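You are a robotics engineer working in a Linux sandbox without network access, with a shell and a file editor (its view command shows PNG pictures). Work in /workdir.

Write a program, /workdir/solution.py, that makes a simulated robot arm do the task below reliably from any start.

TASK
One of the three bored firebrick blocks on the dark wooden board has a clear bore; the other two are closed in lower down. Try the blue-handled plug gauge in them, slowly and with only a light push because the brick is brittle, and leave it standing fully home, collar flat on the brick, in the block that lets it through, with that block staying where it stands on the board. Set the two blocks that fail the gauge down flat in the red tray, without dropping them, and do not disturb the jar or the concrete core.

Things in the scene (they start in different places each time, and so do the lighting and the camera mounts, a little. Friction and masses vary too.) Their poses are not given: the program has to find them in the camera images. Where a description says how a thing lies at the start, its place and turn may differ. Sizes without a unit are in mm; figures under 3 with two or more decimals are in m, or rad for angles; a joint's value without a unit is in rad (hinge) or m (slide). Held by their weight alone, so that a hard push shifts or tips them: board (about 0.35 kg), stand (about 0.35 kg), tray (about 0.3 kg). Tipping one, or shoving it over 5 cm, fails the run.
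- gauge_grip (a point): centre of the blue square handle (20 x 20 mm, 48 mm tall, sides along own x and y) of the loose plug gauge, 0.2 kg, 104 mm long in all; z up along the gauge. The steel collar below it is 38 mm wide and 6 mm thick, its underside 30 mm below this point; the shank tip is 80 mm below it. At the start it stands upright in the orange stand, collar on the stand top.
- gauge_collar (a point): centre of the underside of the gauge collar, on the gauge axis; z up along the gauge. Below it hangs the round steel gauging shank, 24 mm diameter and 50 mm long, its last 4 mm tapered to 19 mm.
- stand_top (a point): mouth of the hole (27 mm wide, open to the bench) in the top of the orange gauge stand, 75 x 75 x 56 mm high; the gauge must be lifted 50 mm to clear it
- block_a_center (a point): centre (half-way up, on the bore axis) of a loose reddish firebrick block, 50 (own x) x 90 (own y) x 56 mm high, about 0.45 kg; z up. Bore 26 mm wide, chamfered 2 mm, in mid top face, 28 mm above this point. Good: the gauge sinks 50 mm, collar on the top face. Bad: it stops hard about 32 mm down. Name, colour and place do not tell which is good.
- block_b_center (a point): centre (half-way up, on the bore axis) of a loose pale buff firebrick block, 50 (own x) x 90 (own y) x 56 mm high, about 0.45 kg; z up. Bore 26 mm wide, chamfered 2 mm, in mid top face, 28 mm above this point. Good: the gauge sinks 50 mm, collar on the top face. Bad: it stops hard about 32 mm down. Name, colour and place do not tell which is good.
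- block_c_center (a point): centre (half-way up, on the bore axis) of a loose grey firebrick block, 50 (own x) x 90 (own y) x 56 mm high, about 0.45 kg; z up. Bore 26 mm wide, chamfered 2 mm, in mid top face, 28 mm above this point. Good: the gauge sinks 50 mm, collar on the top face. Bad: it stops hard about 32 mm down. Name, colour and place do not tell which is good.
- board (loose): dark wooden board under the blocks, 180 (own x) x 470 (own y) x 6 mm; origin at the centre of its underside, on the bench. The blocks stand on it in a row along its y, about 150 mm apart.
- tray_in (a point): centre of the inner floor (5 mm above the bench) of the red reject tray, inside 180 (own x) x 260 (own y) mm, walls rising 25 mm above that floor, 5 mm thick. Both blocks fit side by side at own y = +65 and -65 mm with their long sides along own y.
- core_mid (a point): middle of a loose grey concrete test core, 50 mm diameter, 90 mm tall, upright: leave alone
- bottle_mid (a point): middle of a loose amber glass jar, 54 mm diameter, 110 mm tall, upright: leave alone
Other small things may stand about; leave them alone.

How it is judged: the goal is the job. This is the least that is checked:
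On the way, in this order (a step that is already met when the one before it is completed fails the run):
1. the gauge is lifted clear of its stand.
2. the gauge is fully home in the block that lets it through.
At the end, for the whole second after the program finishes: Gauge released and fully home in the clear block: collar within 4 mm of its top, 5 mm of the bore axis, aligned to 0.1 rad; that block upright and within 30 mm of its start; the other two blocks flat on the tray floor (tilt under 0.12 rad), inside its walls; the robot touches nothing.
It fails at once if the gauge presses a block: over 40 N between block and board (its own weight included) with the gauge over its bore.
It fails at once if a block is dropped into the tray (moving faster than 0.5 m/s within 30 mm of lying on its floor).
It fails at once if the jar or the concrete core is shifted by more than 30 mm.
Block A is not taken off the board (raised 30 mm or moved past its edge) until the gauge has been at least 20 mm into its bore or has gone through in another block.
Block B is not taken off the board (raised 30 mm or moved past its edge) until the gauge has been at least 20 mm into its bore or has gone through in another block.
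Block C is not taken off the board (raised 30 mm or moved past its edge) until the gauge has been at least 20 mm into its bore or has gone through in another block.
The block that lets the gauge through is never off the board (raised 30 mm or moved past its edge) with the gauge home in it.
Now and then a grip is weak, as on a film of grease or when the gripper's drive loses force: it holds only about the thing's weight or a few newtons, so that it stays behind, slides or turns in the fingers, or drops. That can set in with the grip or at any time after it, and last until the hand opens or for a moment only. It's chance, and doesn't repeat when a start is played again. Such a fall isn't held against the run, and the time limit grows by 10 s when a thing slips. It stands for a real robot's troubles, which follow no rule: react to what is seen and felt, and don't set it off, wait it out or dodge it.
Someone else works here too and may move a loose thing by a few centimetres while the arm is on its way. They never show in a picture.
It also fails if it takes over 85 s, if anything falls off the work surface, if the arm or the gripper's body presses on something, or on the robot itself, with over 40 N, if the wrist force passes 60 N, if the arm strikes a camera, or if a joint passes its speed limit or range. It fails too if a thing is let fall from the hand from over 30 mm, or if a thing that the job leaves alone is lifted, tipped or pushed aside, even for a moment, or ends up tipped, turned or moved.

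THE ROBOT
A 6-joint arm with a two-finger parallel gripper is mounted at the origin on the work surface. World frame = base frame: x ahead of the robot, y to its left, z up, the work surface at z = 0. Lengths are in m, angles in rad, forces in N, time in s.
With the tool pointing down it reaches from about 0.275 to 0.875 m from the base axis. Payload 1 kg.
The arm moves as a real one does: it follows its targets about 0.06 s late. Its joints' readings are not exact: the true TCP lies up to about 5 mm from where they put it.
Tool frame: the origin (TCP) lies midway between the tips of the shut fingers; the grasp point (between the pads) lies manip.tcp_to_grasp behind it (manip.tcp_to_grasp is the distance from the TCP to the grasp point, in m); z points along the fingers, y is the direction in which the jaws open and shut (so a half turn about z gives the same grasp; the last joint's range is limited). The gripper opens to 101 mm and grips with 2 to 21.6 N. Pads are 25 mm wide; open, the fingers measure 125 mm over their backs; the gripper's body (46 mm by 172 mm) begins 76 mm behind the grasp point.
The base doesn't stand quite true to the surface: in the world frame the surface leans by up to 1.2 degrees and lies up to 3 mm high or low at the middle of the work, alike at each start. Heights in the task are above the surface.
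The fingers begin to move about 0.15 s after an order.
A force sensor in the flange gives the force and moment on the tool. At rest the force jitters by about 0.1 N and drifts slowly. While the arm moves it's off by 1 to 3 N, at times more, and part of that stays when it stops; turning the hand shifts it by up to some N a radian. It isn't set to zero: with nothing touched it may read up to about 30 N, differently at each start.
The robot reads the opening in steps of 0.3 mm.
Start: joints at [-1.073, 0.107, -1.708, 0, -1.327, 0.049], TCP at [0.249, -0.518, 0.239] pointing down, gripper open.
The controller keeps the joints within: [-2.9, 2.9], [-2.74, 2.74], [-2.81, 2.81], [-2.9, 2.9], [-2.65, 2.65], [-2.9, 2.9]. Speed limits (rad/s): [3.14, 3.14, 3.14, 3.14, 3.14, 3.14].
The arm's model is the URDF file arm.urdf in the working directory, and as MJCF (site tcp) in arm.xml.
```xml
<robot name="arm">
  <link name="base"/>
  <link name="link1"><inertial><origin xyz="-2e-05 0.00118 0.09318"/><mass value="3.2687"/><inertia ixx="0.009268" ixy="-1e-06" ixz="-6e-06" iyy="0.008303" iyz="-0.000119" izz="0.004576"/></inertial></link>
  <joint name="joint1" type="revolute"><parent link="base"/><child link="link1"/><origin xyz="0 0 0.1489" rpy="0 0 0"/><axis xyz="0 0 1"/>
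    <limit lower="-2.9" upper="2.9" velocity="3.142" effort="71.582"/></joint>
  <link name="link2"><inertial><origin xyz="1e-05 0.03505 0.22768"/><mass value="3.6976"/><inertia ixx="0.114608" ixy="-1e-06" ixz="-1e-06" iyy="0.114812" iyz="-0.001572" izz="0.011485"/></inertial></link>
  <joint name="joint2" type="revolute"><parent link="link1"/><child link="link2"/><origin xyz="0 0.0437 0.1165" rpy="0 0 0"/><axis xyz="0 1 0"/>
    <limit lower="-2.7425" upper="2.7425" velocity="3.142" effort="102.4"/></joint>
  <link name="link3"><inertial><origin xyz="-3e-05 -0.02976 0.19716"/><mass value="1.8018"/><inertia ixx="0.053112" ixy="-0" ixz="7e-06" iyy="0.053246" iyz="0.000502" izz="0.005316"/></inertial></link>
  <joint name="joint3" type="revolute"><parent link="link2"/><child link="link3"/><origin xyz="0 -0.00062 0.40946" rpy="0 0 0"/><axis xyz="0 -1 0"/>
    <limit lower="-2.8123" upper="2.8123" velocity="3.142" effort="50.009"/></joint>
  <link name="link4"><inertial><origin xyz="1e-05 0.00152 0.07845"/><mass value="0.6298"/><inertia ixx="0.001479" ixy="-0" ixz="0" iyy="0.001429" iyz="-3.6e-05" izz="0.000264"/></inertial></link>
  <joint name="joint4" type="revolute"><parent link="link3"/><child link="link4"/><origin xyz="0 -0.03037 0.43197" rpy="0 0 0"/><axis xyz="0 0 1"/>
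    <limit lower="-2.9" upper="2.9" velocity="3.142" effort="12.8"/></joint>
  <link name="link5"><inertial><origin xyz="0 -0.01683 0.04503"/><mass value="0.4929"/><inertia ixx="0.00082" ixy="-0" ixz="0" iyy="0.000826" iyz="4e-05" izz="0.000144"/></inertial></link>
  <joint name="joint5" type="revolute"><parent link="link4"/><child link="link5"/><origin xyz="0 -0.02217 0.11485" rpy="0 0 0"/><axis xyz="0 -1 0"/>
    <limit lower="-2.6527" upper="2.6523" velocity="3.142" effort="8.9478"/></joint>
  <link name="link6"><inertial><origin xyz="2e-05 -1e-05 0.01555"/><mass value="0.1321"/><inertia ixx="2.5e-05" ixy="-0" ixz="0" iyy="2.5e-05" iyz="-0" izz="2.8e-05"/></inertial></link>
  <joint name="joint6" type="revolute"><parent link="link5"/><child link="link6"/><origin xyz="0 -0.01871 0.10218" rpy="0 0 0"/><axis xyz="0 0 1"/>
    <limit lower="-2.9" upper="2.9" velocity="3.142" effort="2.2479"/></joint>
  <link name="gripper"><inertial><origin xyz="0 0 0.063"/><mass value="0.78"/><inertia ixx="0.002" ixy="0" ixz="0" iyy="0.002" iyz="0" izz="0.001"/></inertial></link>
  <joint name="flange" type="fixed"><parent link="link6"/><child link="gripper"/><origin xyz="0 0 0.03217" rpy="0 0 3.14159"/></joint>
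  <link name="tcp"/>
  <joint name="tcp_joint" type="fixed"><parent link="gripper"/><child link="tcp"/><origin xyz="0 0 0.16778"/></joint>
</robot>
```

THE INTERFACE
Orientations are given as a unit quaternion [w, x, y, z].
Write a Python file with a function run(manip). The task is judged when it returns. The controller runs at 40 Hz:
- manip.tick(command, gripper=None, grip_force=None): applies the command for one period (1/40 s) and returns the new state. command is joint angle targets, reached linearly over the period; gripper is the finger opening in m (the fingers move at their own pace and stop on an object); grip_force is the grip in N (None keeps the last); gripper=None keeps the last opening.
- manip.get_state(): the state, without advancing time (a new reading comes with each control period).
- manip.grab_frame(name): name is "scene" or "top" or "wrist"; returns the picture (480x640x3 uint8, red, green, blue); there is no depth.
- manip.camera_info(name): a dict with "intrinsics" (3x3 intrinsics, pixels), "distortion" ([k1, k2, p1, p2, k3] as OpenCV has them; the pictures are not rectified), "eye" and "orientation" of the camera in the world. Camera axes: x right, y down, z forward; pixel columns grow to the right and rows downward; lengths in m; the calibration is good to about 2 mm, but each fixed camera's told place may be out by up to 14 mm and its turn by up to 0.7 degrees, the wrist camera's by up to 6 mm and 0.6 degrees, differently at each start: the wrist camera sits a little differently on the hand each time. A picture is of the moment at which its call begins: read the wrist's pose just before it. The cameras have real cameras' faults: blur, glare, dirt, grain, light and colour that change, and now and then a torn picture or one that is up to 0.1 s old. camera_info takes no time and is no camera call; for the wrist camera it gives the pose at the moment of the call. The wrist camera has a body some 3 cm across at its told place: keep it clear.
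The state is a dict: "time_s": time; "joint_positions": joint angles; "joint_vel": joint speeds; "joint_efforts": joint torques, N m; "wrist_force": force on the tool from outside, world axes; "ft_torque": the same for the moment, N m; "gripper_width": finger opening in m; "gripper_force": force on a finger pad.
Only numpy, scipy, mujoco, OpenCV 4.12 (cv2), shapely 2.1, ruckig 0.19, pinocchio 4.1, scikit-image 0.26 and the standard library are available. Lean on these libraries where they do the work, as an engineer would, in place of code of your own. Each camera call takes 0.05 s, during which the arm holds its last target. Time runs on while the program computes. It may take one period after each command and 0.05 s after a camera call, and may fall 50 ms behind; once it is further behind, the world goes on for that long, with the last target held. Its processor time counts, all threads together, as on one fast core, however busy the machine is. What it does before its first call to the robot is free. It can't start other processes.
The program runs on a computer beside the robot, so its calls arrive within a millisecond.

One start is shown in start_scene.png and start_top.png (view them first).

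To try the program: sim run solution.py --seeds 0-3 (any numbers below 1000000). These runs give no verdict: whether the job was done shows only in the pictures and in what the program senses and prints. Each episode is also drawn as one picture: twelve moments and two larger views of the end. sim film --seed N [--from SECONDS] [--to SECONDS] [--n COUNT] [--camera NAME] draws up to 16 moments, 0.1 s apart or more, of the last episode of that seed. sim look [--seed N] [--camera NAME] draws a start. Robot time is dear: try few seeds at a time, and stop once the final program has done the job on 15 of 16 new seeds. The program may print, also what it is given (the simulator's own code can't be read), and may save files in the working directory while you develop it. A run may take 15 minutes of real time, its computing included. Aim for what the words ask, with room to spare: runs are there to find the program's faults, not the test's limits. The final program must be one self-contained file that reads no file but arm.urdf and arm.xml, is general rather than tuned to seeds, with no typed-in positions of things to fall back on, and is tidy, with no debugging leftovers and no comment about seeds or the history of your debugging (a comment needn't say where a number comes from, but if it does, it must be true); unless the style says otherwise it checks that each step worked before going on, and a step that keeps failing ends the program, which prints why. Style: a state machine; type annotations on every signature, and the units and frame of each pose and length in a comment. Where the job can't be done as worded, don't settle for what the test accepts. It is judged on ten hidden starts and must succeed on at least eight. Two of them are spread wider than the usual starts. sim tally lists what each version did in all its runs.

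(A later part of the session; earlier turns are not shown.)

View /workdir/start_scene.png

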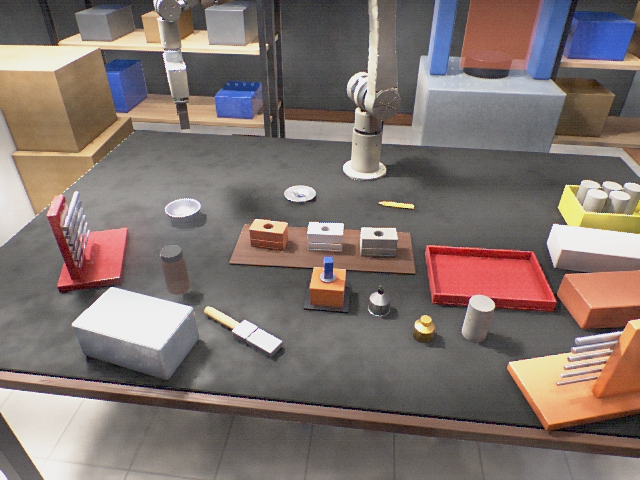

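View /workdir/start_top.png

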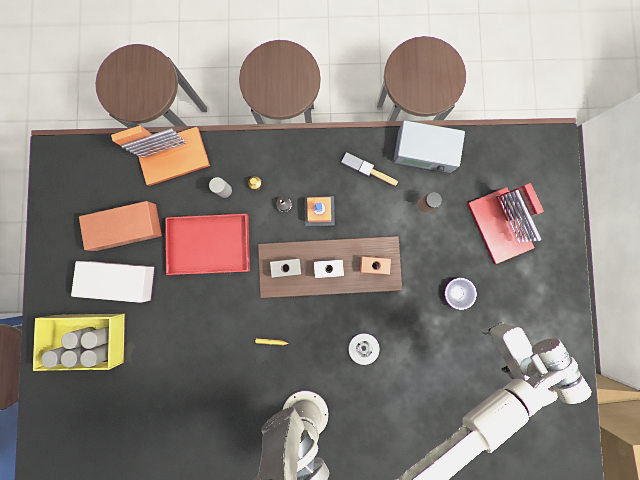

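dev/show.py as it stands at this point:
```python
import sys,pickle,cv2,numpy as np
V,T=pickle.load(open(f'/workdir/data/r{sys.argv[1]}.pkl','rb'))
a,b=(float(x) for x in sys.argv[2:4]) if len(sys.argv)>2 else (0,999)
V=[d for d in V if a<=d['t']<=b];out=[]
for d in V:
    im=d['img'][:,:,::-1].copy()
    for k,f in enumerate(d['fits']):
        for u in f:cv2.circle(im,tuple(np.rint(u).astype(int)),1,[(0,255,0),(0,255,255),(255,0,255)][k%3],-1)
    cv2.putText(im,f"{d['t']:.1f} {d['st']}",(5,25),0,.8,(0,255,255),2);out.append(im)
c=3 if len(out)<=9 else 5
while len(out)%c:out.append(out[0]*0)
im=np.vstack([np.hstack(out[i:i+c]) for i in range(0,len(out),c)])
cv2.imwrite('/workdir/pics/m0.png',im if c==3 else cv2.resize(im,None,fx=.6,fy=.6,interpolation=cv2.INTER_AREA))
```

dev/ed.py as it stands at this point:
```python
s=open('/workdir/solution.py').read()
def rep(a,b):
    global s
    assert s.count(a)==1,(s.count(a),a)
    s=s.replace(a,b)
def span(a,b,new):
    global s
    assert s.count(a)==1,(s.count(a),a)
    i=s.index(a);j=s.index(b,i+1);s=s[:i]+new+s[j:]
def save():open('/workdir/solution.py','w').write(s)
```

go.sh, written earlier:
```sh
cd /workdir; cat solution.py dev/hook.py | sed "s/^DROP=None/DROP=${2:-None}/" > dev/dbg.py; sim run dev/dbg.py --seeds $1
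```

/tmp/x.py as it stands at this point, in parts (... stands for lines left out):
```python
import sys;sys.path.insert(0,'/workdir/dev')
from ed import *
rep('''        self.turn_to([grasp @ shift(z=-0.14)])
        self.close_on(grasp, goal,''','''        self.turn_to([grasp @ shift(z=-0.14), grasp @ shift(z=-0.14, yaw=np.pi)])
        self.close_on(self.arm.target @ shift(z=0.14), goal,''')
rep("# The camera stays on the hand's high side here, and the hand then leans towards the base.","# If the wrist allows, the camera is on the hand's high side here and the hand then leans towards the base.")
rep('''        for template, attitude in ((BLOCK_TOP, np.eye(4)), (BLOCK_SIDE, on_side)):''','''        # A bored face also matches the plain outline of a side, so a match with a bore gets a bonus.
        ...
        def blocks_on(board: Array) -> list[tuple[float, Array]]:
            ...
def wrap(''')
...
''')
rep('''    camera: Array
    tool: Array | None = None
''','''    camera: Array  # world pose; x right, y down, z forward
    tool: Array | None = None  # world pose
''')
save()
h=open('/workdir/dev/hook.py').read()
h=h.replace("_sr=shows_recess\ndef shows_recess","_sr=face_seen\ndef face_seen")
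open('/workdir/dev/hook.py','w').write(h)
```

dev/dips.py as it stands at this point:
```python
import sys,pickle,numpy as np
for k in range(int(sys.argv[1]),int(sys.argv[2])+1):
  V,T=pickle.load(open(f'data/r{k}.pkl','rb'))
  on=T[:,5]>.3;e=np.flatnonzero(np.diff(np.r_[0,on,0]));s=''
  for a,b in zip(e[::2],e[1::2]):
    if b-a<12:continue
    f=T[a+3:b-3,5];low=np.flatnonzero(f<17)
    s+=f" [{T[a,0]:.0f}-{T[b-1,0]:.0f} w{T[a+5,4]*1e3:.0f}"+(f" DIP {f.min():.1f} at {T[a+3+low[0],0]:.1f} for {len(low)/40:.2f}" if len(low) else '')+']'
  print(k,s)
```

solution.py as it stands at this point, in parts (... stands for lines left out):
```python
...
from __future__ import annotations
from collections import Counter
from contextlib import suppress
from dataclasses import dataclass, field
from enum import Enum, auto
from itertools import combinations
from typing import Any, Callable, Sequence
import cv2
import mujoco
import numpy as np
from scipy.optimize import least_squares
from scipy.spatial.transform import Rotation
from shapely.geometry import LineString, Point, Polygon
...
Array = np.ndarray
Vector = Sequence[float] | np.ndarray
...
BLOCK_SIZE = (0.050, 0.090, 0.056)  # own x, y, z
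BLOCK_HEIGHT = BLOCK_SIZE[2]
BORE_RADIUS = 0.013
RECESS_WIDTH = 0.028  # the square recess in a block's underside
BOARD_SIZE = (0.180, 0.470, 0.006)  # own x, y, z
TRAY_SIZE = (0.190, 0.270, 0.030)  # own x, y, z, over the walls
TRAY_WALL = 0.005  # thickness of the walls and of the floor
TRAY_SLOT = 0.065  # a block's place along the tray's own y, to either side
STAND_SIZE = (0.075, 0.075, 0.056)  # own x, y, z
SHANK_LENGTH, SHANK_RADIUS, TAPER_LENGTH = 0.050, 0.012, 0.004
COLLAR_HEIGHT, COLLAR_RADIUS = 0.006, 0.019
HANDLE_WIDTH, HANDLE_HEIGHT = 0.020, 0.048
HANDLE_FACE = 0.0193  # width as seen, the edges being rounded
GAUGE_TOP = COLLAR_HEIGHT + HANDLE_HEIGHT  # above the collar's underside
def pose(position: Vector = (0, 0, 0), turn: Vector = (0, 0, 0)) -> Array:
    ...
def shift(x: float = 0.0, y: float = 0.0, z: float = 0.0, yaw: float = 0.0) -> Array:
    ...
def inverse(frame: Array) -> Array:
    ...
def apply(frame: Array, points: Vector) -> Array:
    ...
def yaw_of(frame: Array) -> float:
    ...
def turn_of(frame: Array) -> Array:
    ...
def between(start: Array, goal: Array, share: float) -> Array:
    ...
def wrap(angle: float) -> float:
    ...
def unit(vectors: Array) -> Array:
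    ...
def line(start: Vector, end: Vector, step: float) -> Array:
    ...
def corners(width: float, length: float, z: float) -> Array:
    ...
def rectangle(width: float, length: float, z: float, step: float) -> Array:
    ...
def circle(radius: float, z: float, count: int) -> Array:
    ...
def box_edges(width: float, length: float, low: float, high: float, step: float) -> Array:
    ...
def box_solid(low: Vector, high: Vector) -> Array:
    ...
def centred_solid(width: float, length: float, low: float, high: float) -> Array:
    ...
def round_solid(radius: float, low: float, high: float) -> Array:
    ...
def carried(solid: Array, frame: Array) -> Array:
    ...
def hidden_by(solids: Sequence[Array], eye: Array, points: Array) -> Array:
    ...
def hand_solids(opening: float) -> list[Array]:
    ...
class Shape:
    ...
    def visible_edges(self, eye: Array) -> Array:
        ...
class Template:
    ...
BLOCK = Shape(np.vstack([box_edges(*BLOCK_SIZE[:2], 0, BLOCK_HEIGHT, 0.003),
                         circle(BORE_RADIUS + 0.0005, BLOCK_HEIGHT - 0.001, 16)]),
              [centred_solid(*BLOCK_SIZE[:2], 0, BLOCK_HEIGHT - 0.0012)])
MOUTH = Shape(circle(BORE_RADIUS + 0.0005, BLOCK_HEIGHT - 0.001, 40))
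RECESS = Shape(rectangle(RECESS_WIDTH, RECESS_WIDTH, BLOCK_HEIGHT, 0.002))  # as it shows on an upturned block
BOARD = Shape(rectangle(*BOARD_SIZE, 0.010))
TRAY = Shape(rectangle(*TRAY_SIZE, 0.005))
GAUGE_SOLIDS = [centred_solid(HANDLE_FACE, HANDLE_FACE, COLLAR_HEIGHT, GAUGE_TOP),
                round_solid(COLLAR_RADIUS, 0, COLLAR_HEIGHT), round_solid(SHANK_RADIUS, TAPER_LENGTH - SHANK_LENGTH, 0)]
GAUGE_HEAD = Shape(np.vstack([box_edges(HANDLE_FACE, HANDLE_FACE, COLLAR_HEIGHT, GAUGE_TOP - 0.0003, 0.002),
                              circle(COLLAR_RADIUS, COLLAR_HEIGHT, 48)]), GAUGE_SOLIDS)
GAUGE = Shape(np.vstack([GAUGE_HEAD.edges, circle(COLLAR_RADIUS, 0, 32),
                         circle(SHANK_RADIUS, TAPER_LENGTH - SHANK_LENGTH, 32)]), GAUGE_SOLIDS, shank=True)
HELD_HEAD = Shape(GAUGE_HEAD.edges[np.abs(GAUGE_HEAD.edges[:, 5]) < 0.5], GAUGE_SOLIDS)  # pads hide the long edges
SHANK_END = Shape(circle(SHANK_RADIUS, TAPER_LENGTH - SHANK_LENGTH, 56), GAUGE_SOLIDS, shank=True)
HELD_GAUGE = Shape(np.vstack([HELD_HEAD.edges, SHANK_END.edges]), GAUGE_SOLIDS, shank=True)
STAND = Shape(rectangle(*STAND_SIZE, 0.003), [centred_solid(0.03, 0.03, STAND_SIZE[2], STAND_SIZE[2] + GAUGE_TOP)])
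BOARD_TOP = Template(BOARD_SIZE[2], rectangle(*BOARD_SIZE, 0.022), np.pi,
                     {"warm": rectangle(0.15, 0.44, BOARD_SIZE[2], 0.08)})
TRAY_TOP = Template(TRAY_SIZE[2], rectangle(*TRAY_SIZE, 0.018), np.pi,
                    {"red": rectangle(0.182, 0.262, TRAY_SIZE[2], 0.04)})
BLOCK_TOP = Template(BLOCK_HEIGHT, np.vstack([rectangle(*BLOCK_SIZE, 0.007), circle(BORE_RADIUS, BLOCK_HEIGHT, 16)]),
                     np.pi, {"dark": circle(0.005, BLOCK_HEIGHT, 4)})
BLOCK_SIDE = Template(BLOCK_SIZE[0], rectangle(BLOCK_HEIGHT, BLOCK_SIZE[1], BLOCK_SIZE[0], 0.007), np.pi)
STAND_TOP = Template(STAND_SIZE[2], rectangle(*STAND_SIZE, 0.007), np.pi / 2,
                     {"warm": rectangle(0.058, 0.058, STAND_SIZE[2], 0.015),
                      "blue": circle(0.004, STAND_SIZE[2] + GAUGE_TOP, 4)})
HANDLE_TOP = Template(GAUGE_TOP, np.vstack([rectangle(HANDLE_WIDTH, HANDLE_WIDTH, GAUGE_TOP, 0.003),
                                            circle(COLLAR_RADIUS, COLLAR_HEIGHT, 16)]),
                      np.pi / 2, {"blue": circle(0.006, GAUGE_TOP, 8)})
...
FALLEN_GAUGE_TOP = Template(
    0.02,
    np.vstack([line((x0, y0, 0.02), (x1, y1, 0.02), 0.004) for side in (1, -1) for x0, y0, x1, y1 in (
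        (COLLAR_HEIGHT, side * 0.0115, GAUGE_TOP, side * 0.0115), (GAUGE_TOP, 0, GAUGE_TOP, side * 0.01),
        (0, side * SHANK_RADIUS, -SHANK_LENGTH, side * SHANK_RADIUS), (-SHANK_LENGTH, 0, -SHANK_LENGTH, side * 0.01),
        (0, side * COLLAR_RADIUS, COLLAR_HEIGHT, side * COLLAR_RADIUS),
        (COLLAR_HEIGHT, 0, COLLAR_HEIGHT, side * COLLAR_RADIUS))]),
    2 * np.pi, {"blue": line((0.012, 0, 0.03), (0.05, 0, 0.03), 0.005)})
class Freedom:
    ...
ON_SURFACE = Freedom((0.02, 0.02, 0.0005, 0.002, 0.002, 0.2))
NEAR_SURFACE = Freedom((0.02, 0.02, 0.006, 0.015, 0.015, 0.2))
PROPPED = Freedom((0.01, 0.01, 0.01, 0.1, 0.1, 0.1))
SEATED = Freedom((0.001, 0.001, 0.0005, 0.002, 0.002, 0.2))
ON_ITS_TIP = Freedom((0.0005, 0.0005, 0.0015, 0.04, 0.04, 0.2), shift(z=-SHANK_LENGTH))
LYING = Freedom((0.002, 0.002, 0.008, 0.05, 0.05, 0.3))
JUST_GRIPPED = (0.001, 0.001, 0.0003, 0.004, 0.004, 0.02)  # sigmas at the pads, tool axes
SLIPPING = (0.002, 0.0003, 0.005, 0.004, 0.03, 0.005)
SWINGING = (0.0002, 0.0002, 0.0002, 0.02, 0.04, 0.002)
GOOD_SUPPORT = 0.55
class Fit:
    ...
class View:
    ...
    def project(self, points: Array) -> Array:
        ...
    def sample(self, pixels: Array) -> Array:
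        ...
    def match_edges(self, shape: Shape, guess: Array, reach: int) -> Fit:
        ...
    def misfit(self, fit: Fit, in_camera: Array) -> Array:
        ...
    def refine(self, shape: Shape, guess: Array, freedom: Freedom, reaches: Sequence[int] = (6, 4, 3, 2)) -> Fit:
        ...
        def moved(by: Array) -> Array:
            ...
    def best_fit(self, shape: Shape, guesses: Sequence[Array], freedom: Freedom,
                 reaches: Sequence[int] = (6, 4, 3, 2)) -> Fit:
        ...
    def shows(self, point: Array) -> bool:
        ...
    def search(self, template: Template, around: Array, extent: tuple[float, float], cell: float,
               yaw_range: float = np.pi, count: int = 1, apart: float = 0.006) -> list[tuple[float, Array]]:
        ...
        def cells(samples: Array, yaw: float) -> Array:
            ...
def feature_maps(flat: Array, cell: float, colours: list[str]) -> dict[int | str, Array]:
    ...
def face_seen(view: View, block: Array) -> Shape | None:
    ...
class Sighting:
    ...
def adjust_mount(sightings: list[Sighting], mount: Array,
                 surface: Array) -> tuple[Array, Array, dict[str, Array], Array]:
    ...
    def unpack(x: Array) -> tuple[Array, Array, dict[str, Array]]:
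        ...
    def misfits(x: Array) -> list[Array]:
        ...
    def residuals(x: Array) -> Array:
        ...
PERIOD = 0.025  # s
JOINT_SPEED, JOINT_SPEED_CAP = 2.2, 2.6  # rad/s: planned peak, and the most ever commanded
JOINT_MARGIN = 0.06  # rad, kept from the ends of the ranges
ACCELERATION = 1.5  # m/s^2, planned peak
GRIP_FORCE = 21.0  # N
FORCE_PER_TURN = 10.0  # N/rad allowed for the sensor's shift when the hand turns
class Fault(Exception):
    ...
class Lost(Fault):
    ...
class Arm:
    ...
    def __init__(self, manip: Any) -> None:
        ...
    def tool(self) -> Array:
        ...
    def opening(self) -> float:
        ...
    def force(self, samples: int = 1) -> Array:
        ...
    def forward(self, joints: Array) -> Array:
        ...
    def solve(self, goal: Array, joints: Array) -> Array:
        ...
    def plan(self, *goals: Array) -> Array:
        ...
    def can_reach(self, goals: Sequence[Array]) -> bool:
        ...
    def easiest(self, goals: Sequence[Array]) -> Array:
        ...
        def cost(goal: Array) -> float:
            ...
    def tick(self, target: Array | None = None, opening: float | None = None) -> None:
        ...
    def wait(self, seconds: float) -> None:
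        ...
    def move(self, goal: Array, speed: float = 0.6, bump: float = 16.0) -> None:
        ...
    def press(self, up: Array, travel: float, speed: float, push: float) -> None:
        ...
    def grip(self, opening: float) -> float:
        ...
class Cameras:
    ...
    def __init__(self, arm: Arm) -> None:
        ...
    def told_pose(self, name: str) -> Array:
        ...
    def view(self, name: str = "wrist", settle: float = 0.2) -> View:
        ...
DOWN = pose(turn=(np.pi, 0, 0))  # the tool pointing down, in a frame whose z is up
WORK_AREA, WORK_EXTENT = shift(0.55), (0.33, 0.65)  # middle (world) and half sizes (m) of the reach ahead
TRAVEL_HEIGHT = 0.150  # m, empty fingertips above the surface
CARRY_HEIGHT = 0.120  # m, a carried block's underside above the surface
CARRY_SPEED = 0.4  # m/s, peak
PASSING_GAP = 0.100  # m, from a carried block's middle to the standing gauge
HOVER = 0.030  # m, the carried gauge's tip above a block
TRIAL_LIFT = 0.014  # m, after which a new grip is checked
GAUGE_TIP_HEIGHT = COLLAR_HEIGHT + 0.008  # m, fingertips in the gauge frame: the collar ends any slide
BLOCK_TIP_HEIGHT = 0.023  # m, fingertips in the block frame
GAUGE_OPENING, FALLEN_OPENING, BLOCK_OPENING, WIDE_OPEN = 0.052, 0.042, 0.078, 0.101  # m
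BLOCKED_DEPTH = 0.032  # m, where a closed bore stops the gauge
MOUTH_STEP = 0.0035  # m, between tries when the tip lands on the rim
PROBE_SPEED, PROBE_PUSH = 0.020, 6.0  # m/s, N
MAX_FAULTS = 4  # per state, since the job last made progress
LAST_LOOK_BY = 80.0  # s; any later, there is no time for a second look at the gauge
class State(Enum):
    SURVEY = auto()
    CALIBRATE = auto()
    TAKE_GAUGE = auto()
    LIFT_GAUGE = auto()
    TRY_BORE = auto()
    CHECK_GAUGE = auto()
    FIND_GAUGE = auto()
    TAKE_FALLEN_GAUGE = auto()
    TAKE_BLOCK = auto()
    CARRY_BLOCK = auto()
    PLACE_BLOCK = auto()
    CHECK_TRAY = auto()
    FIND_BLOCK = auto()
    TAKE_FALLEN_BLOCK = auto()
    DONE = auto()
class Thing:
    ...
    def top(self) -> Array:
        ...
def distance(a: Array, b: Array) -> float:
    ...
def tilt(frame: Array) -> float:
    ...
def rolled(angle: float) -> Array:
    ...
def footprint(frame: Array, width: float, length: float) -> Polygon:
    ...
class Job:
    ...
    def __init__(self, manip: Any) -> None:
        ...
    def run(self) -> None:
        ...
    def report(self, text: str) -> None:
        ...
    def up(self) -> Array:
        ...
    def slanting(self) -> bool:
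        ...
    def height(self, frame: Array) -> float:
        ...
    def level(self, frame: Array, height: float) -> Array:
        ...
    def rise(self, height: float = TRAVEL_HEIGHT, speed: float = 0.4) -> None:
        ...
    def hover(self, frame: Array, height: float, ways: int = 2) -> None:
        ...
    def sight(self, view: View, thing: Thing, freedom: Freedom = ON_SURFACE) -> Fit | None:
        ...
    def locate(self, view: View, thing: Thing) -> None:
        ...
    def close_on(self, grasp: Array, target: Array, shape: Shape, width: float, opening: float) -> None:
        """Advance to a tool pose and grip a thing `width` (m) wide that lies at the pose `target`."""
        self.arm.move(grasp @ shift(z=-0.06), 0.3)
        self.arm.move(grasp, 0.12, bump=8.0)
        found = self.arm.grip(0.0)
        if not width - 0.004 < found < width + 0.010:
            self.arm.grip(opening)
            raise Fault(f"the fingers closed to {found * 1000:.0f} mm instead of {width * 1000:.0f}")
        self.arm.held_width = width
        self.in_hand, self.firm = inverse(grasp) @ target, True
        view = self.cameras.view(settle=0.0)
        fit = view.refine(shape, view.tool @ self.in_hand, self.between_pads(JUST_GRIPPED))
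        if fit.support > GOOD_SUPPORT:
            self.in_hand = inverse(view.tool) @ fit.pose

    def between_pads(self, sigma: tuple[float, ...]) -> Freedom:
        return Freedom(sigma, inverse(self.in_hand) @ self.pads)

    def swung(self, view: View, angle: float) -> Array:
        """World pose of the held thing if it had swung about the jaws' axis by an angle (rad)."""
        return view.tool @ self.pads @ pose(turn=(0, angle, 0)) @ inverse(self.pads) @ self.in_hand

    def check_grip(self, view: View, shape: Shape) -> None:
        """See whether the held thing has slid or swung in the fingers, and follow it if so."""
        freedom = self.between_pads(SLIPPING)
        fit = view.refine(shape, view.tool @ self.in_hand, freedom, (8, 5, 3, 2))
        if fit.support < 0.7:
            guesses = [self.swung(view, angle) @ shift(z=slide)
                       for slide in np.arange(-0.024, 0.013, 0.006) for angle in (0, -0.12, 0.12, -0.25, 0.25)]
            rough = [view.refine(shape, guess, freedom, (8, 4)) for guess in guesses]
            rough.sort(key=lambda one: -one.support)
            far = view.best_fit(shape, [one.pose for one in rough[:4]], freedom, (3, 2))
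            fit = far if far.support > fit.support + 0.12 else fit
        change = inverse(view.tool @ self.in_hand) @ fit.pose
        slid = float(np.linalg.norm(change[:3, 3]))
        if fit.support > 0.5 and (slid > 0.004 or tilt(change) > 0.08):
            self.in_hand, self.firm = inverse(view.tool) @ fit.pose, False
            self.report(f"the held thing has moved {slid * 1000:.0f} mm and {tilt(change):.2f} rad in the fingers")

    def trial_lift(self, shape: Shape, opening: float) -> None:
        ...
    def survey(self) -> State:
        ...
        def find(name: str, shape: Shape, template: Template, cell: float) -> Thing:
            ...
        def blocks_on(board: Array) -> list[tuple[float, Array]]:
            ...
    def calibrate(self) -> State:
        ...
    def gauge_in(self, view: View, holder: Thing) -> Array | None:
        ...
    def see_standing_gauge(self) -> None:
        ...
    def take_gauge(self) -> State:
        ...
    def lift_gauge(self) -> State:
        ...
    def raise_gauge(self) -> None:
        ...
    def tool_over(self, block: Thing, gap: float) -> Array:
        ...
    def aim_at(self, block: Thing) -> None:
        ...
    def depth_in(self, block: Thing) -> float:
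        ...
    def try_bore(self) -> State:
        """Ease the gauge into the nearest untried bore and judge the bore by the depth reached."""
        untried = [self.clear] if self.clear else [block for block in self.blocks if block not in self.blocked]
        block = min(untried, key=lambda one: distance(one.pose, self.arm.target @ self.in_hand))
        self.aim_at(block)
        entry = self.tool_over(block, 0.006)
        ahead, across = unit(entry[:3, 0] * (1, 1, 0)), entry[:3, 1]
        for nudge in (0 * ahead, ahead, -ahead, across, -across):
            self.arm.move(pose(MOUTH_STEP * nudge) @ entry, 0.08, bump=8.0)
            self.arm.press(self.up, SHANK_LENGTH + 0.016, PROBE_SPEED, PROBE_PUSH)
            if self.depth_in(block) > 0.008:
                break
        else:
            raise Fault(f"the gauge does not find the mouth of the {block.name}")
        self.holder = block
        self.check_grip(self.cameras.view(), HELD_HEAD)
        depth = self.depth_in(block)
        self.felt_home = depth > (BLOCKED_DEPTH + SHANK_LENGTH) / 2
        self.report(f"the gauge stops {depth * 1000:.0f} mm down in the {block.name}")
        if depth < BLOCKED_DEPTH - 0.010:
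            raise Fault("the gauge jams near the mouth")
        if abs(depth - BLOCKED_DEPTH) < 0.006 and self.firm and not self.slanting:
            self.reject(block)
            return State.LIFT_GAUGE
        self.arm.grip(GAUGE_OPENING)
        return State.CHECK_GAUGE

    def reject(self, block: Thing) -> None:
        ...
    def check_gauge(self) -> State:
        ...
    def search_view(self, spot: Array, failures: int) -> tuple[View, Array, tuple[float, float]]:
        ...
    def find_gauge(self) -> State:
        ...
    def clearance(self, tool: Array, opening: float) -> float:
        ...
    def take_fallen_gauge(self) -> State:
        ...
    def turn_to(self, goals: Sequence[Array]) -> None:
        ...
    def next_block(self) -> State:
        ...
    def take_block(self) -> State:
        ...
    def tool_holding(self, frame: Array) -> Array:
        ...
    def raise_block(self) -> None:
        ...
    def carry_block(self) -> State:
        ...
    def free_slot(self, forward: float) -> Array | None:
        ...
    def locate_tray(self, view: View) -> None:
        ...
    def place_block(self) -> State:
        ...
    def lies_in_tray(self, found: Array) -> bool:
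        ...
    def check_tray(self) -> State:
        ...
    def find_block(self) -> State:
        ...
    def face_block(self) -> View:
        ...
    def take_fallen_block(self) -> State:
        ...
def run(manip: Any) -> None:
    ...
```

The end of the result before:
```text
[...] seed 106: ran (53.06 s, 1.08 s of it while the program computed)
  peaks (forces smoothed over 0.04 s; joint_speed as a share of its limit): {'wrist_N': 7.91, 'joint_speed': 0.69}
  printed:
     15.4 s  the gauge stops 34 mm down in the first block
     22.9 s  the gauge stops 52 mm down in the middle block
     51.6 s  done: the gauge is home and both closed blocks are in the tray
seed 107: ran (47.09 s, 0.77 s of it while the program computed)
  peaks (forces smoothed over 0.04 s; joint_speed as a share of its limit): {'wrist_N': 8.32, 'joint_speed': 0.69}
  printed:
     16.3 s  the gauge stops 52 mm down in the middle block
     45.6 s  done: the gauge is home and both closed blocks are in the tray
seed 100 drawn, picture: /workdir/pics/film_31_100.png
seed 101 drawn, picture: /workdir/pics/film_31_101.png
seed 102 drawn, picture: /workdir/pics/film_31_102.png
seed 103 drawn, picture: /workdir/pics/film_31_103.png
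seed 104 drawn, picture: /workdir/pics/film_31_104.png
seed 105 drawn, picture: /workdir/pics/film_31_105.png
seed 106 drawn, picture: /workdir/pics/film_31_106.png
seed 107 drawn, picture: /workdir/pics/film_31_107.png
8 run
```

```bash
cd /workdir; sh dev/go.sh 105 | head -20; grep -vE "search|best_fit" data/r20.log | sed -n '10,75p'; python3 dev/dips.py 20 20; python3 dev/show.py 20 6 60
```

View /workdir/pics/m0.png

```text
seed 105: ran (54.72 s, 0.97 s of it while the program computed)
  peaks (forces smoothed over 0.04 s; joint_speed as a share of its limit): {'wrist_N': 6.87, 'joint_speed': 0.69}; upsets: ['tray was moved 29 mm at 23.9 s']
  printed:
     11.2 s  the held thing has moved 6 mm and 0.03 rad in the fingers
     15.7 s  the gauge stops 43 mm down in the middle block
     34.6 s  the held thing has moved 4 mm and 0.01 rad in the fingers
     36.0 s  TAKE_BLOCK: the grip is weak
     40.2 s  the held thing has moved 4 mm and 0.00 rad in the fingers
     41.6 s  TAKE_BLOCK: the grip is weak
     46.0 s  the held thing has moved 4 mm and 0.00 rad in the fingers
     47.4 s  TAKE_BLOCK: the grip is weak
     52.0 s  the held thing has moved 5 mm and 0.00 rad in the fingers
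     53.4 s  TAKE_BLOCK: the grip is weak
     53.4 s  giving up: TAKE_BLOCK keeps failing (the grip is weak)
    record 20
seed 105 drawn, picture: /workdir/pics/film_32_105.png
1 run
  5.3   sight stand 1.00 n=100 moved 5.0
  5.3   cal mount [0.3 1.8 0.5] [ 0.2 -0.7  0.6] surf [550.    0.    2.5] [ 0.8 -0.5  0. ] [0.27 0.19 0.32 0.5  0.19 0.3  0.16 0.2 ]
  5.3   TAKE_GAUGE
  6.0   sight stand 1.00 n=97 moved 0.8
  6.0   seated 0.69 n=107 [-0.6  0.3 -0.1] [ 0.  0. -0.]
  8.0   ref 0.52 n=52 [-1.3 -0.9 -0.1] [ 0.1 -0.   0.2]
  8.0   LIFT_GAUGE
  8.8   held 0.41 n=42 [-0.2 -1.3  3.8] [ 2.  -0.1 -0. ]
  8.8   TRY_BORE
 11.2   held 0.53 n=59 [-0.4 -2.9  5.7] [ 1.5  0.  -0. ]
 11.2   ** the held thing has moved 6 mm and 0.03 rad in the fingers
 11.2   sight middle block 0.87 n=118 moved 1.1
 15.5   press None h=69.1
 15.7   held 0.67 n=46 [-0.   1.2 -0.2] [1.4 0.  0. ]
 15.7   ** the gauge stops 43 mm down in the middle block
 16.5   CHECK_GAUGE
 17.8   sight middle block 0.70 n=111 moved 0.7
 17.8   seated 0.66 n=102 [-0.   0.  -0.1] [-0.  -0.  -4.2]
 17.8   proud 0.42 n=68 [ 0.7 -0.3 -0.3] [0.4 0.7 4. ]
 17.8   TAKE_BLOCK
 19.1   sight first block 0.89 n=156 moved 1.5
 21.1   ref 0.64 n=83 [-0.9  0.6  0. ] [-0.1  0.   1. ]
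 21.9   held 0.81 n=101 [-0.2 -1.3  1.4] [-0.3  0.1 -0.3]
 21.9   CARRY_BLOCK
 22.9   PLACE_BLOCK
 24.7   held 0.56 n=80 [-0.1 -1.2  1.2] [-0.2 -0.  -0.3]
 24.7   sight tray 1.00 n=76 moved 26.3
 27.2   press None h=4.5
 27.7   CHECK_TRAY
 29.2   sight tray 0.98 n=161 moved 1.3
 29.2   sight first block 0.99 n=143 moved 0.7
 29.2   recess 0.21 mouth 0.95
 29.2   TAKE_BLOCK
 31.7   sight last block 0.94 n=152 moved 2.0
 33.8   ref 0.68 n=107 [-1.   0.5  0.1] [-0.  -0.1  0.3]
 34.6   held 0.82 n=116 [ 0.1 -2.3  3.3] [-0.3 -0.1 -0.1]
 34.6   ** the held thing has moved 4 mm and 0.01 rad in the fingers
 35.5   press None h=11.6
 36.0   ** TAKE_BLOCK: the grip is weak
 36.0   TAKE_BLOCK
 37.3   sight last block 0.84 n=156 moved 2.3
 39.4   ref 0.77 n=108 [-0.9 -0.3  0.2] [-0.  -0.1  0.1]
 40.2   held 0.71 n=112 [-0.3 -0.8  4. ] [-0.   0.  -0.3]
 40.2   ** the held thing has moved 4 mm and 0.00 rad in the fingers
 41.1   press None h=10.8
 41.6   ** TAKE_BLOCK: the grip is weak
 41.6   TAKE_BLOCK
 43.0   sight last block 0.91 n=152 moved 2.6
 45.2   ref 0.58 n=83 [-0.8  0.1  0.1] [-0.  -0.   1.1]
 46.0   held 0.74 n=100 [-0.4 -0.9  4.3] [-0.1 -0.  -0.2]
 46.0   ** the held thing has moved 4 mm and 0.00 rad in the fingers
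 46.9   press None h=11.3
 47.4   ** TAKE_BLOCK: the grip is weak
 47.4   TAKE_BLOCK
 48.8   sight last block 0.89 n=149 moved 2.9
 51.2   ref 0.74 n=109 [-1.1  0.3  0. ] [-0.  -0.   0.4]
 52.0   held 0.83 n=112 [ 0.1 -1.1  4.5] [-0.2 -0.1 -0.1]
 52.0   ** the held thing has moved 5 mm and 0.00 rad in the fingers
 52.9   press None h=11.2
 53.4   ** TAKE_BLOCK: the grip is weak
 53.4   ** giving up: TAKE_BLOCK keeps failing (the grip is weak)
20  [8-16 w20] [21-27 w50 DIP 8.9 at 21.3 for 0.20] [34-36 w50] [39-41 w50] [45-47 w50] [51-53 w50]
```

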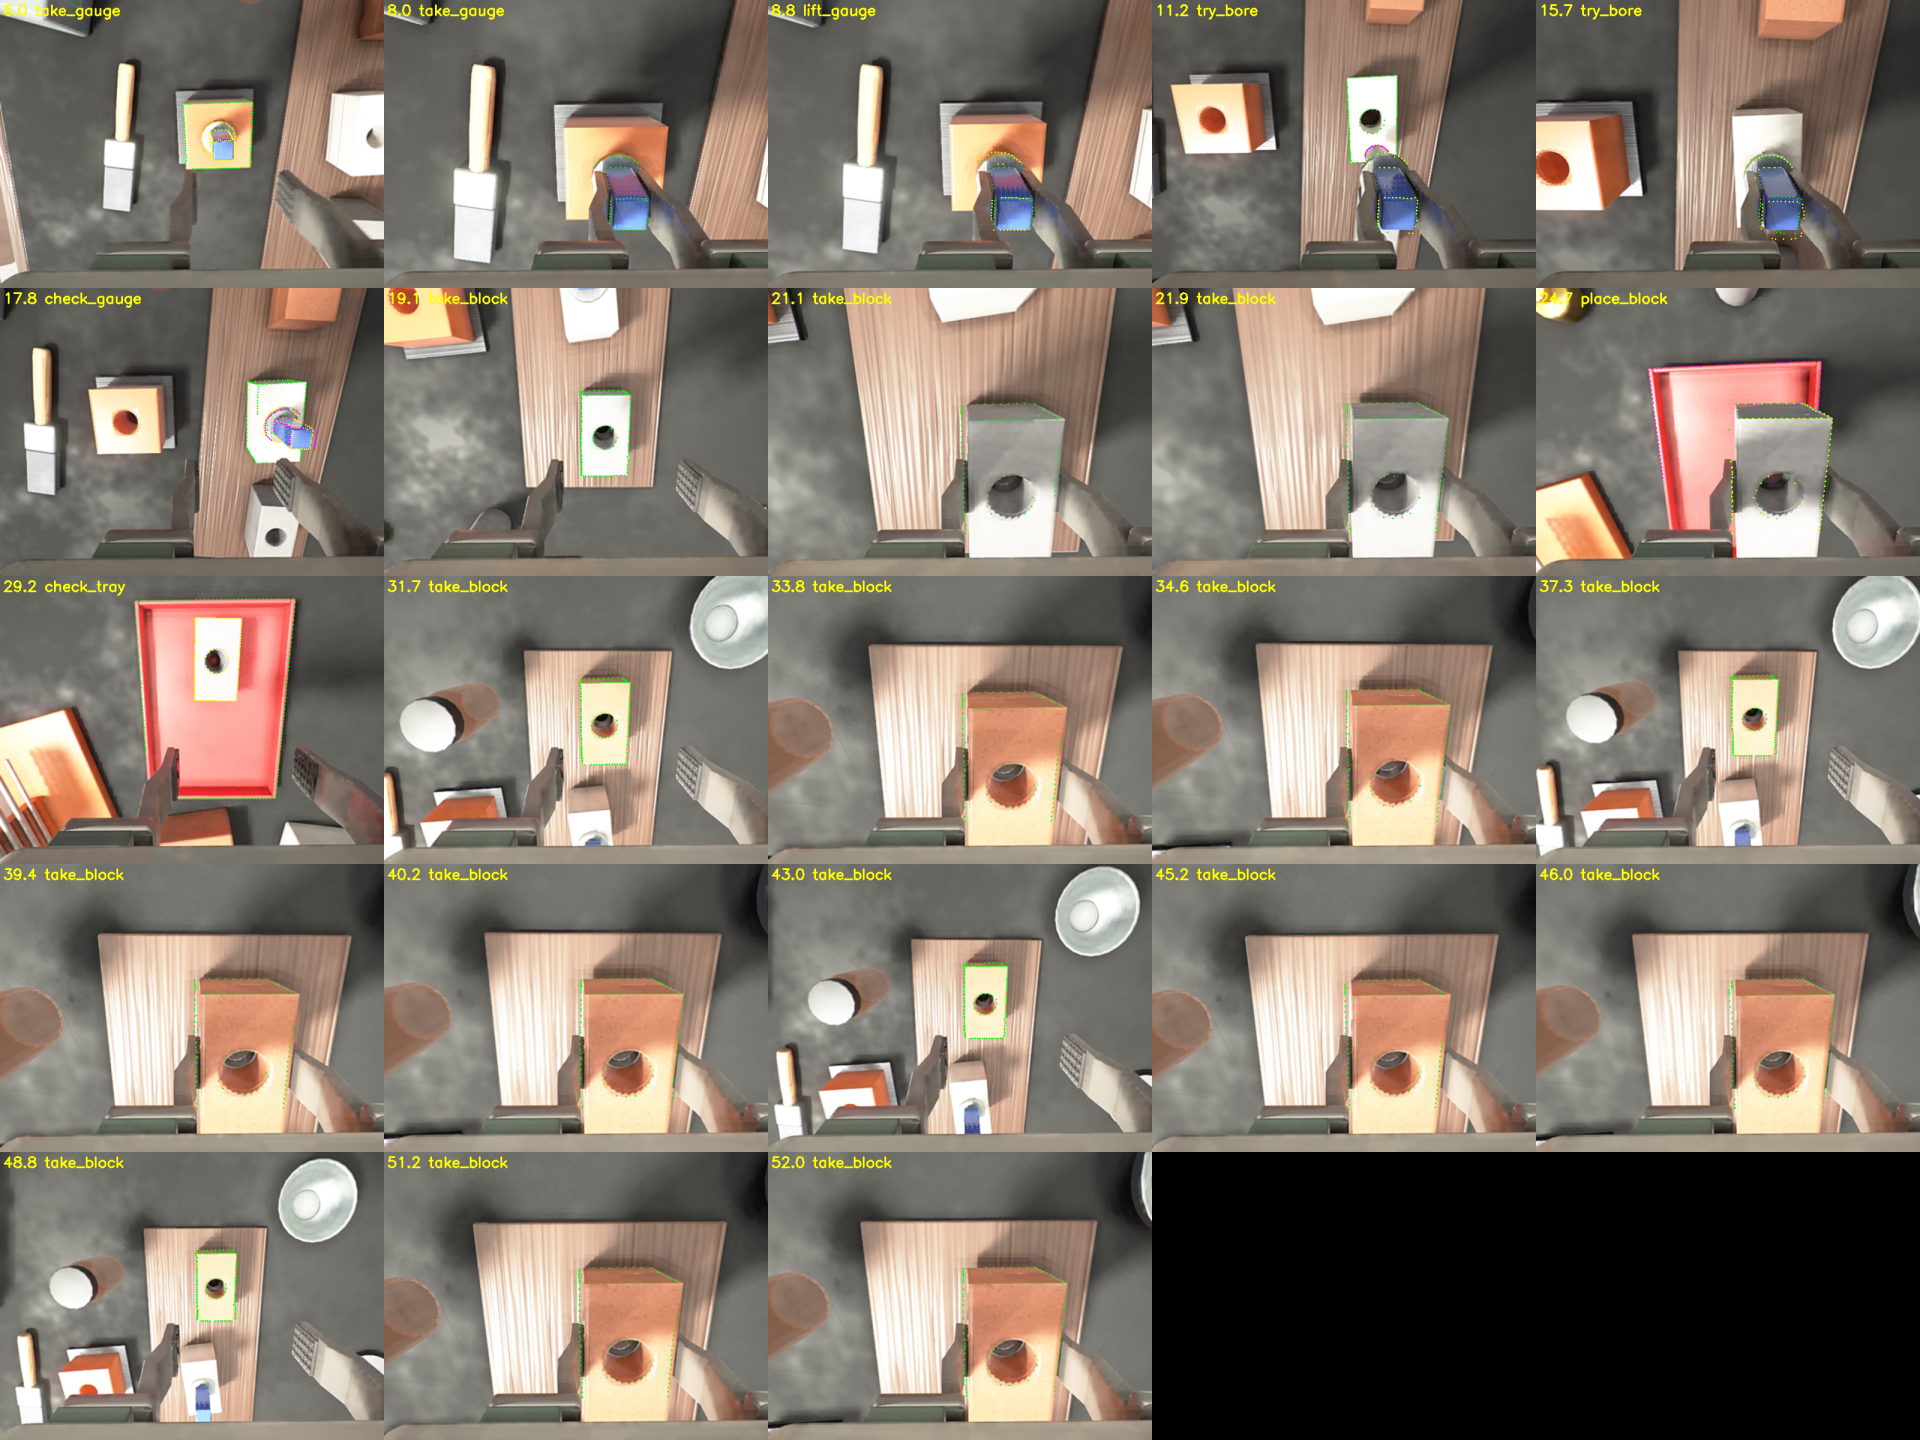

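```bash
cd /workdir; cat > /tmp/x.py <<'E'
import sys;sys.path.insert(0,'/workdir/dev')
from ed import *
rep('''        fit = view.refine(shape, view.tool @ self.in_hand, self.between_pads(JUST_GRIPPED))
        if fit.support > GOOD_SUPPORT:
            self.in_hand = inverse(view.tool) @ fit.pose
''','''        self.note_grip(view, shape)

    def note_grip(self, view: View, shape: Shape) -> None:
        """See where the closing jaws have put the held thing."""
        guesses = [view.tool @ shift(x, y) @ self.in_hand
                   for x in (0, -0.0015, 0.0015) for y in (0, -0.0015, 0.0015, -0.003, 0.003, -0.0045, 0.0045)]
        fit = view.best_fit(shape, guesses, self.between_pads(JUST_GRIPPED), (4, 3, 2))
        if fit.support > 0.5:
            self.in_hand = inverse(view.tool) @ fit.pose
''')
rep("        view = self.cameras.view(settle=0.0)\n        self.note_grip(view, shape)","        self.note_grip(self.cameras.view(settle=0.0), shape)")
rep('''    def check_grip(self, view: View, shape: Shape) -> None:
        """See whether the held thing has slid or swung in the fingers, and follow it if so."""''','''    def check_grip(self, view: View, shape: Shape, pushed: bool = False) -> None:
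        """See whether the held thing has slid or swung in the fingers, and follow it if so.
        It can have slid upwards only if it has been pushed against something.
        """''')
rep("for slide in np.arange(-0.024, 0.013, 0.006) for angle in (0, -0.12, 0.12, -0.25, 0.25)]","for slide in np.arange(-0.024, 0.013 if pushed else 0.001, 0.006)\n                       for angle in (0, -0.12, 0.12, -0.25, 0.25)]")
rep("        slid = float(np.linalg.norm(change[:3, 3]))\n","        slid = abs(change[2, 3]) if pushed else max(0.0, -change[2, 3])\n")
rep("self.check_grip(self.cameras.view(), HELD_HEAD)","self.check_grip(self.cameras.view(), HELD_HEAD, pushed=True)")
save()
E
python3 /tmp/x.py; cat > dev/t10.py <<'E'
import sys,pickle,types,time;sys.path.insert(0,'.')
from solution import *
for k in [1,2,3,4,5,8,9,12,13,14,15,16,18,19,20]:
  V,T=pickle.load(open(f'data/r{k}.pkl','rb'));s=''
  j=Job.__new__(Job);j.pads=shift(z=-.0115);msg=[];j.report=msg.append;prev=None;held=False
  for d in V:
    w=T[np.abs(T[:,0]-d['t']).argmin(),4];f=T[np.abs(T[:,0]-d['t']).argmin(),5]
    if d['tool'] is None or f<1 or 'fallen' in d['st'] or tilt(d['H']@DOWN)>.4:held=False;continue
    v=View(d['img'].astype(np.float32),d['K'],d['cam'],d['tool'],hand_solids(w));sh=BLOCK if w>.04 else HELD_HEAD
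    if not held:
      j.in_hand=d['H'];t0=time.process_time();j.note_grip(v,sh);dt=time.process_time()-t0;held=True
      s+=f"\n   {d['t']:.0f}{'B' if w>.04 else 'G'} ref {(j.in_hand-d['H'])[:2,3].dot(1e3).round(1)} {v.match_edges(sh,v.tool@j.in_hand,2).support:.2f} {dt:.2f}s:"
    else:
      q=v.refine(sh,v.tool@j.in_hand,j.between_pads(SLIPPING),(8,5,3,2));z=(inverse(v.tool@j.in_hand)@q.pose)[2,3]*1e3
      j.check_grip(v,sh,d['st']=='try_bore');s+=f" {z:.1f}/{q.support:.2f}"+(' <'+msg.pop()[25:44]+'>' if msg else '')
  print(k,s)
E
python3 dev/t10.py
```

```text
1 
   8G ref [-0.8  0.8] 0.71 0.08s: -1.0/0.85 -1.8/0.70 -2.7/0.75 -1.5/0.80 -1.3/0.78 -0.9/0.85 -0.8/0.82 -2.4/0.80 -2.5/0.82
   35B ref [0.1 1.2] 0.79 0.07s: -2.7/0.92 -2.7/0.92
   46B ref [-0.   0.7] 0.95 0.07s: -0.9/0.92 -0.9/0.93
2 
   8G ref [-0.   0.1] 0.78 0.08s: -0.8/0.83 -0.8/0.78 -0.1/0.73
   22B ref [-0.1  0.4] 0.93 0.07s: -0.8/0.91 -0.8/0.93
   35B ref [0.1 0.1] 0.78 0.07s: -1.3/0.93 -1.2/0.88
3 
   8G ref [0.5 2.3] 0.67 0.08s: -6.5/0.84 <7 mm and 0.02 rad i> -1.1/0.81 -1.0/0.81 -1.0/0.79 -0.5/0.73 -0.9/0.84
   28B ref [0.8 0.7] 0.80 0.08s: -3.4/0.78 -3.6/0.92
   39B ref [0.1 1.2] 0.92 0.07s: -0.6/0.92 0.2/0.91
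4 
   9G ref [-0.5  1.3] 0.85 0.08s: -0.6/0.82 -0.9/0.77 -0.7/0.64 -0.8/0.67 -0.7/0.79 -0.7/0.84 -0.7/0.84 -0.4/0.85 -0.5/0.90
   35B ref [0.3 1.2] 0.75 0.08s: -1.2/0.86 -1.4/0.90
   46B ref [0.3 1.3] 0.85 0.08s: -0.8/0.89 -0.8/0.85
5 
   9G ref [ 0.3 -0.3] 0.73 0.07s: -0.6/0.79 -1.5/0.79 -1.9/0.72
   20G ref [0.5 0.5] 0.87 0.07s: -0.4/0.89 -0.4/0.87 -0.3/0.75 0.1/0.74 -0.6/0.89 -0.1/0.90
   40B ref [0.2 0.3] 0.89 0.07s: -0.4/0.87 -0.7/0.92
   51B ref [-0.2  0.2] 0.90 0.07s: -0.2/0.90 -0.3/0.93
8 
   9G ref [ 0.  -0.3] 0.72 0.08s: 2.0/0.90
   31G ref [ 1.7 -0.5] 0.69 0.07s: -0.4/0.73 -2.0/0.60 -3.4/0.69 -3.5/0.76 -1.5/0.82 -1.4/0.80
   51B ref [-0.  0.] 0.85 0.07s: -1.6/0.93 -1.7/0.89
   63B ref [-0.1  0.3] 0.93 0.07s: -0.9/0.92 -0.9/0.94
9 
   9G ref [ 1.1 -0.3] 0.65 0.08s: -1.7/0.46 <14 mm and 0.02 rad >
   14G ref [-1.5  1.2] 0.69 0.07s: -3.9/0.75
   36G ref [ 0.4 -0.5] 0.73 0.07s: 0.1/0.67 -0.2/0.62 0.2/0.55 -0.0/0.52 0.2/0.50 -0.5/0.52
   56B ref [0.1 1.2] 0.89 0.08s: -0.9/0.92 -0.8/0.93
   68B ref [-0.2  0.9] 0.95 0.07s: -0.3/0.95 -0.3/0.93
12 
   8G ref [0.8 1.1] 0.82 0.07s: 0.3/0.92 -1.0/0.93 -0.8/0.84 -0.3/0.73 -0.4/0.90 -0.5/0.89 -0.4/0.89 -0.8/0.92 -1.0/0.95
   35B ref [0.2 0.8] 0.90 0.08s: -1.2/0.96
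   42B ref [0.4 0. ] 0.75 0.07s: -1.4/0.78 -1.7/0.77
   53B ref [-0.2  0.8] 0.90 0.07s: -0.8/0.92 -0.6/0.95
13 
   9G ref [-0.1 -1.3] 0.87 0.07s: -0.5/0.87 -0.2/0.93 0.2/0.75 0.5/0.83 -0.0/0.92 0.0/0.92 0.0/0.92 0.2/0.85 -0.0/0.85
   36B ref [-0.3 -0.6] 0.97 0.07s: -0.2/0.97 -0.3/0.97
   47B ref [-0.2 -0.8] 0.94 0.07s: -3.3/0.96
14 
   8G ref [-0.9  0.7] 0.73 0.07s: -2.3/0.69 -2.1/0.66 -3.2/0.73
   21B ref [-0.3  1.2] 0.92 0.08s: -0.1/0.89
   46B ref [-0.1  1.1] 0.94 0.08s: -0.4/0.93 -0.3/0.89
15 
   8G ref [0.7 1.6] 0.75 0.06s: -2.6/0.79 -3.4/0.77 -2.5/0.80 -2.6/0.75 -3.2/0.84 -1.0/0.75
   28B ref [-0.1  0.5] 0.88 0.08s: -0.3/0.86
   54B ref [-0.   0.5] 0.83 0.08s: -0.7/0.87 -0.7/0.81
16 
   8G ref [0.8 0.9] 0.87 0.06s: -2.2/0.90 -3.1/0.89 -3.0/0.74 -2.8/0.79 -2.5/0.87 -2.6/0.89 -2.6/0.87 -2.9/0.87 -2.7/0.87
   35B ref [0.3 0.7] 0.90 0.08s: -1.3/0.96
   83B ref [0.1 0.6] 0.95 0.08s: -0.5/0.95 -0.5/0.91
18 
   8G ref [-0.9  0.6] 0.73 0.06s: -2.1/0.81 -2.0/0.66 -3.2/0.73
   21B ref [-0.3  1.1] 0.91 0.08s: 0.0/0.89
   61B ref [-0.  1.] 0.94 0.07s: -0.4/0.94 -0.3/0.94
19 
   9G ref [0.7 1.8] 0.76 0.07s: -2.7/0.81 -3.6/0.77 -2.8/0.79 -3.0/0.79 -3.8/0.85 -1.2/0.73
   28B ref [0.1 0.5] 0.89 0.09s: -0.9/0.87
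   55B ref [-0.   0.5] 0.83 0.07s: -0.9/0.85 -0.8/0.85
20 
   8G ref [1.6 2.5] 0.65 0.06s: -1.9/0.84 -1.8/0.73 -1.0/0.86
   21B ref [-0.6  3.6] 0.77 0.08s: -4.9/0.84 <5 mm and 0.01 rad i> 0.0/0.84
   34B ref [-0.5  3.2] 0.93 0.08s: -1.9/0.84
   39B ref [0.3 3.2] 0.85 0.08s: -0.1/0.87
   45B ref [-0.3  3.3] 0.89 0.08s: -1.0/0.91
   51B ref [-0.4  3.3] 0.88 0.08s: -0.3/0.86
```

```bash
cd /workdir; cat > /tmp/x.py <<'E'
import sys;sys.path.insert(0,'/workdir/dev')
from ed import *
rep("        if fit.support > 0.5 and (slid > 0.004 or tilt(change) > 0.08):",
"""        before, after = (view.project(apply(inverse(view.camera) @ frame, shape.edges[:, :3]))
                         for frame in (view.tool @ self.in_hand, fit.pose))
        shows = np.linalg.norm(after - before, axis=1).max() > 7  # pixels; smaller changes are noise in depth
        if fit.support > 0.5 and shows and (slid > 0.004 or tilt(change) > 0.08):""")
save()
E
python3 /tmp/x.py; python3 dev/t10.py | grep "<"; sed -i 's/for k in \[.*\]:/for k in [0]:/' dev/t10.py; python3 dev/t10.py
```

```text
   8G ref [0.5 2.3] 0.67 0.07s: -6.5/0.84 <7 mm and 0.02 rad i> -1.1/0.81 -1.0/0.81 -1.0/0.79 -0.5/0.73 -0.9/0.84
   9G ref [ 1.1 -0.3] 0.65 0.08s: -1.7/0.46 <14 mm and 0.02 rad >
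   21B ref [-0.6  3.6] 0.77 0.08s: -4.9/0.84 <5 mm and 0.01 rad i> 0.0/0.84
0 
   9G ref [0. 0.] 0.32 0.07s:
   14G ref [ 1.7 -0.1] 0.71 0.06s: -1.5/0.65 <9 mm and 0.00 rad i> -0.4/0.78 -0.5/0.81
   27G ref [0.2 1.6] 0.69 0.07s: -3.1/0.74 -3.0/0.82 -3.2/0.82 -3.2/0.85 -3.1/0.87 -3.1/0.85 -3.1/0.85 -3.1/0.87
```

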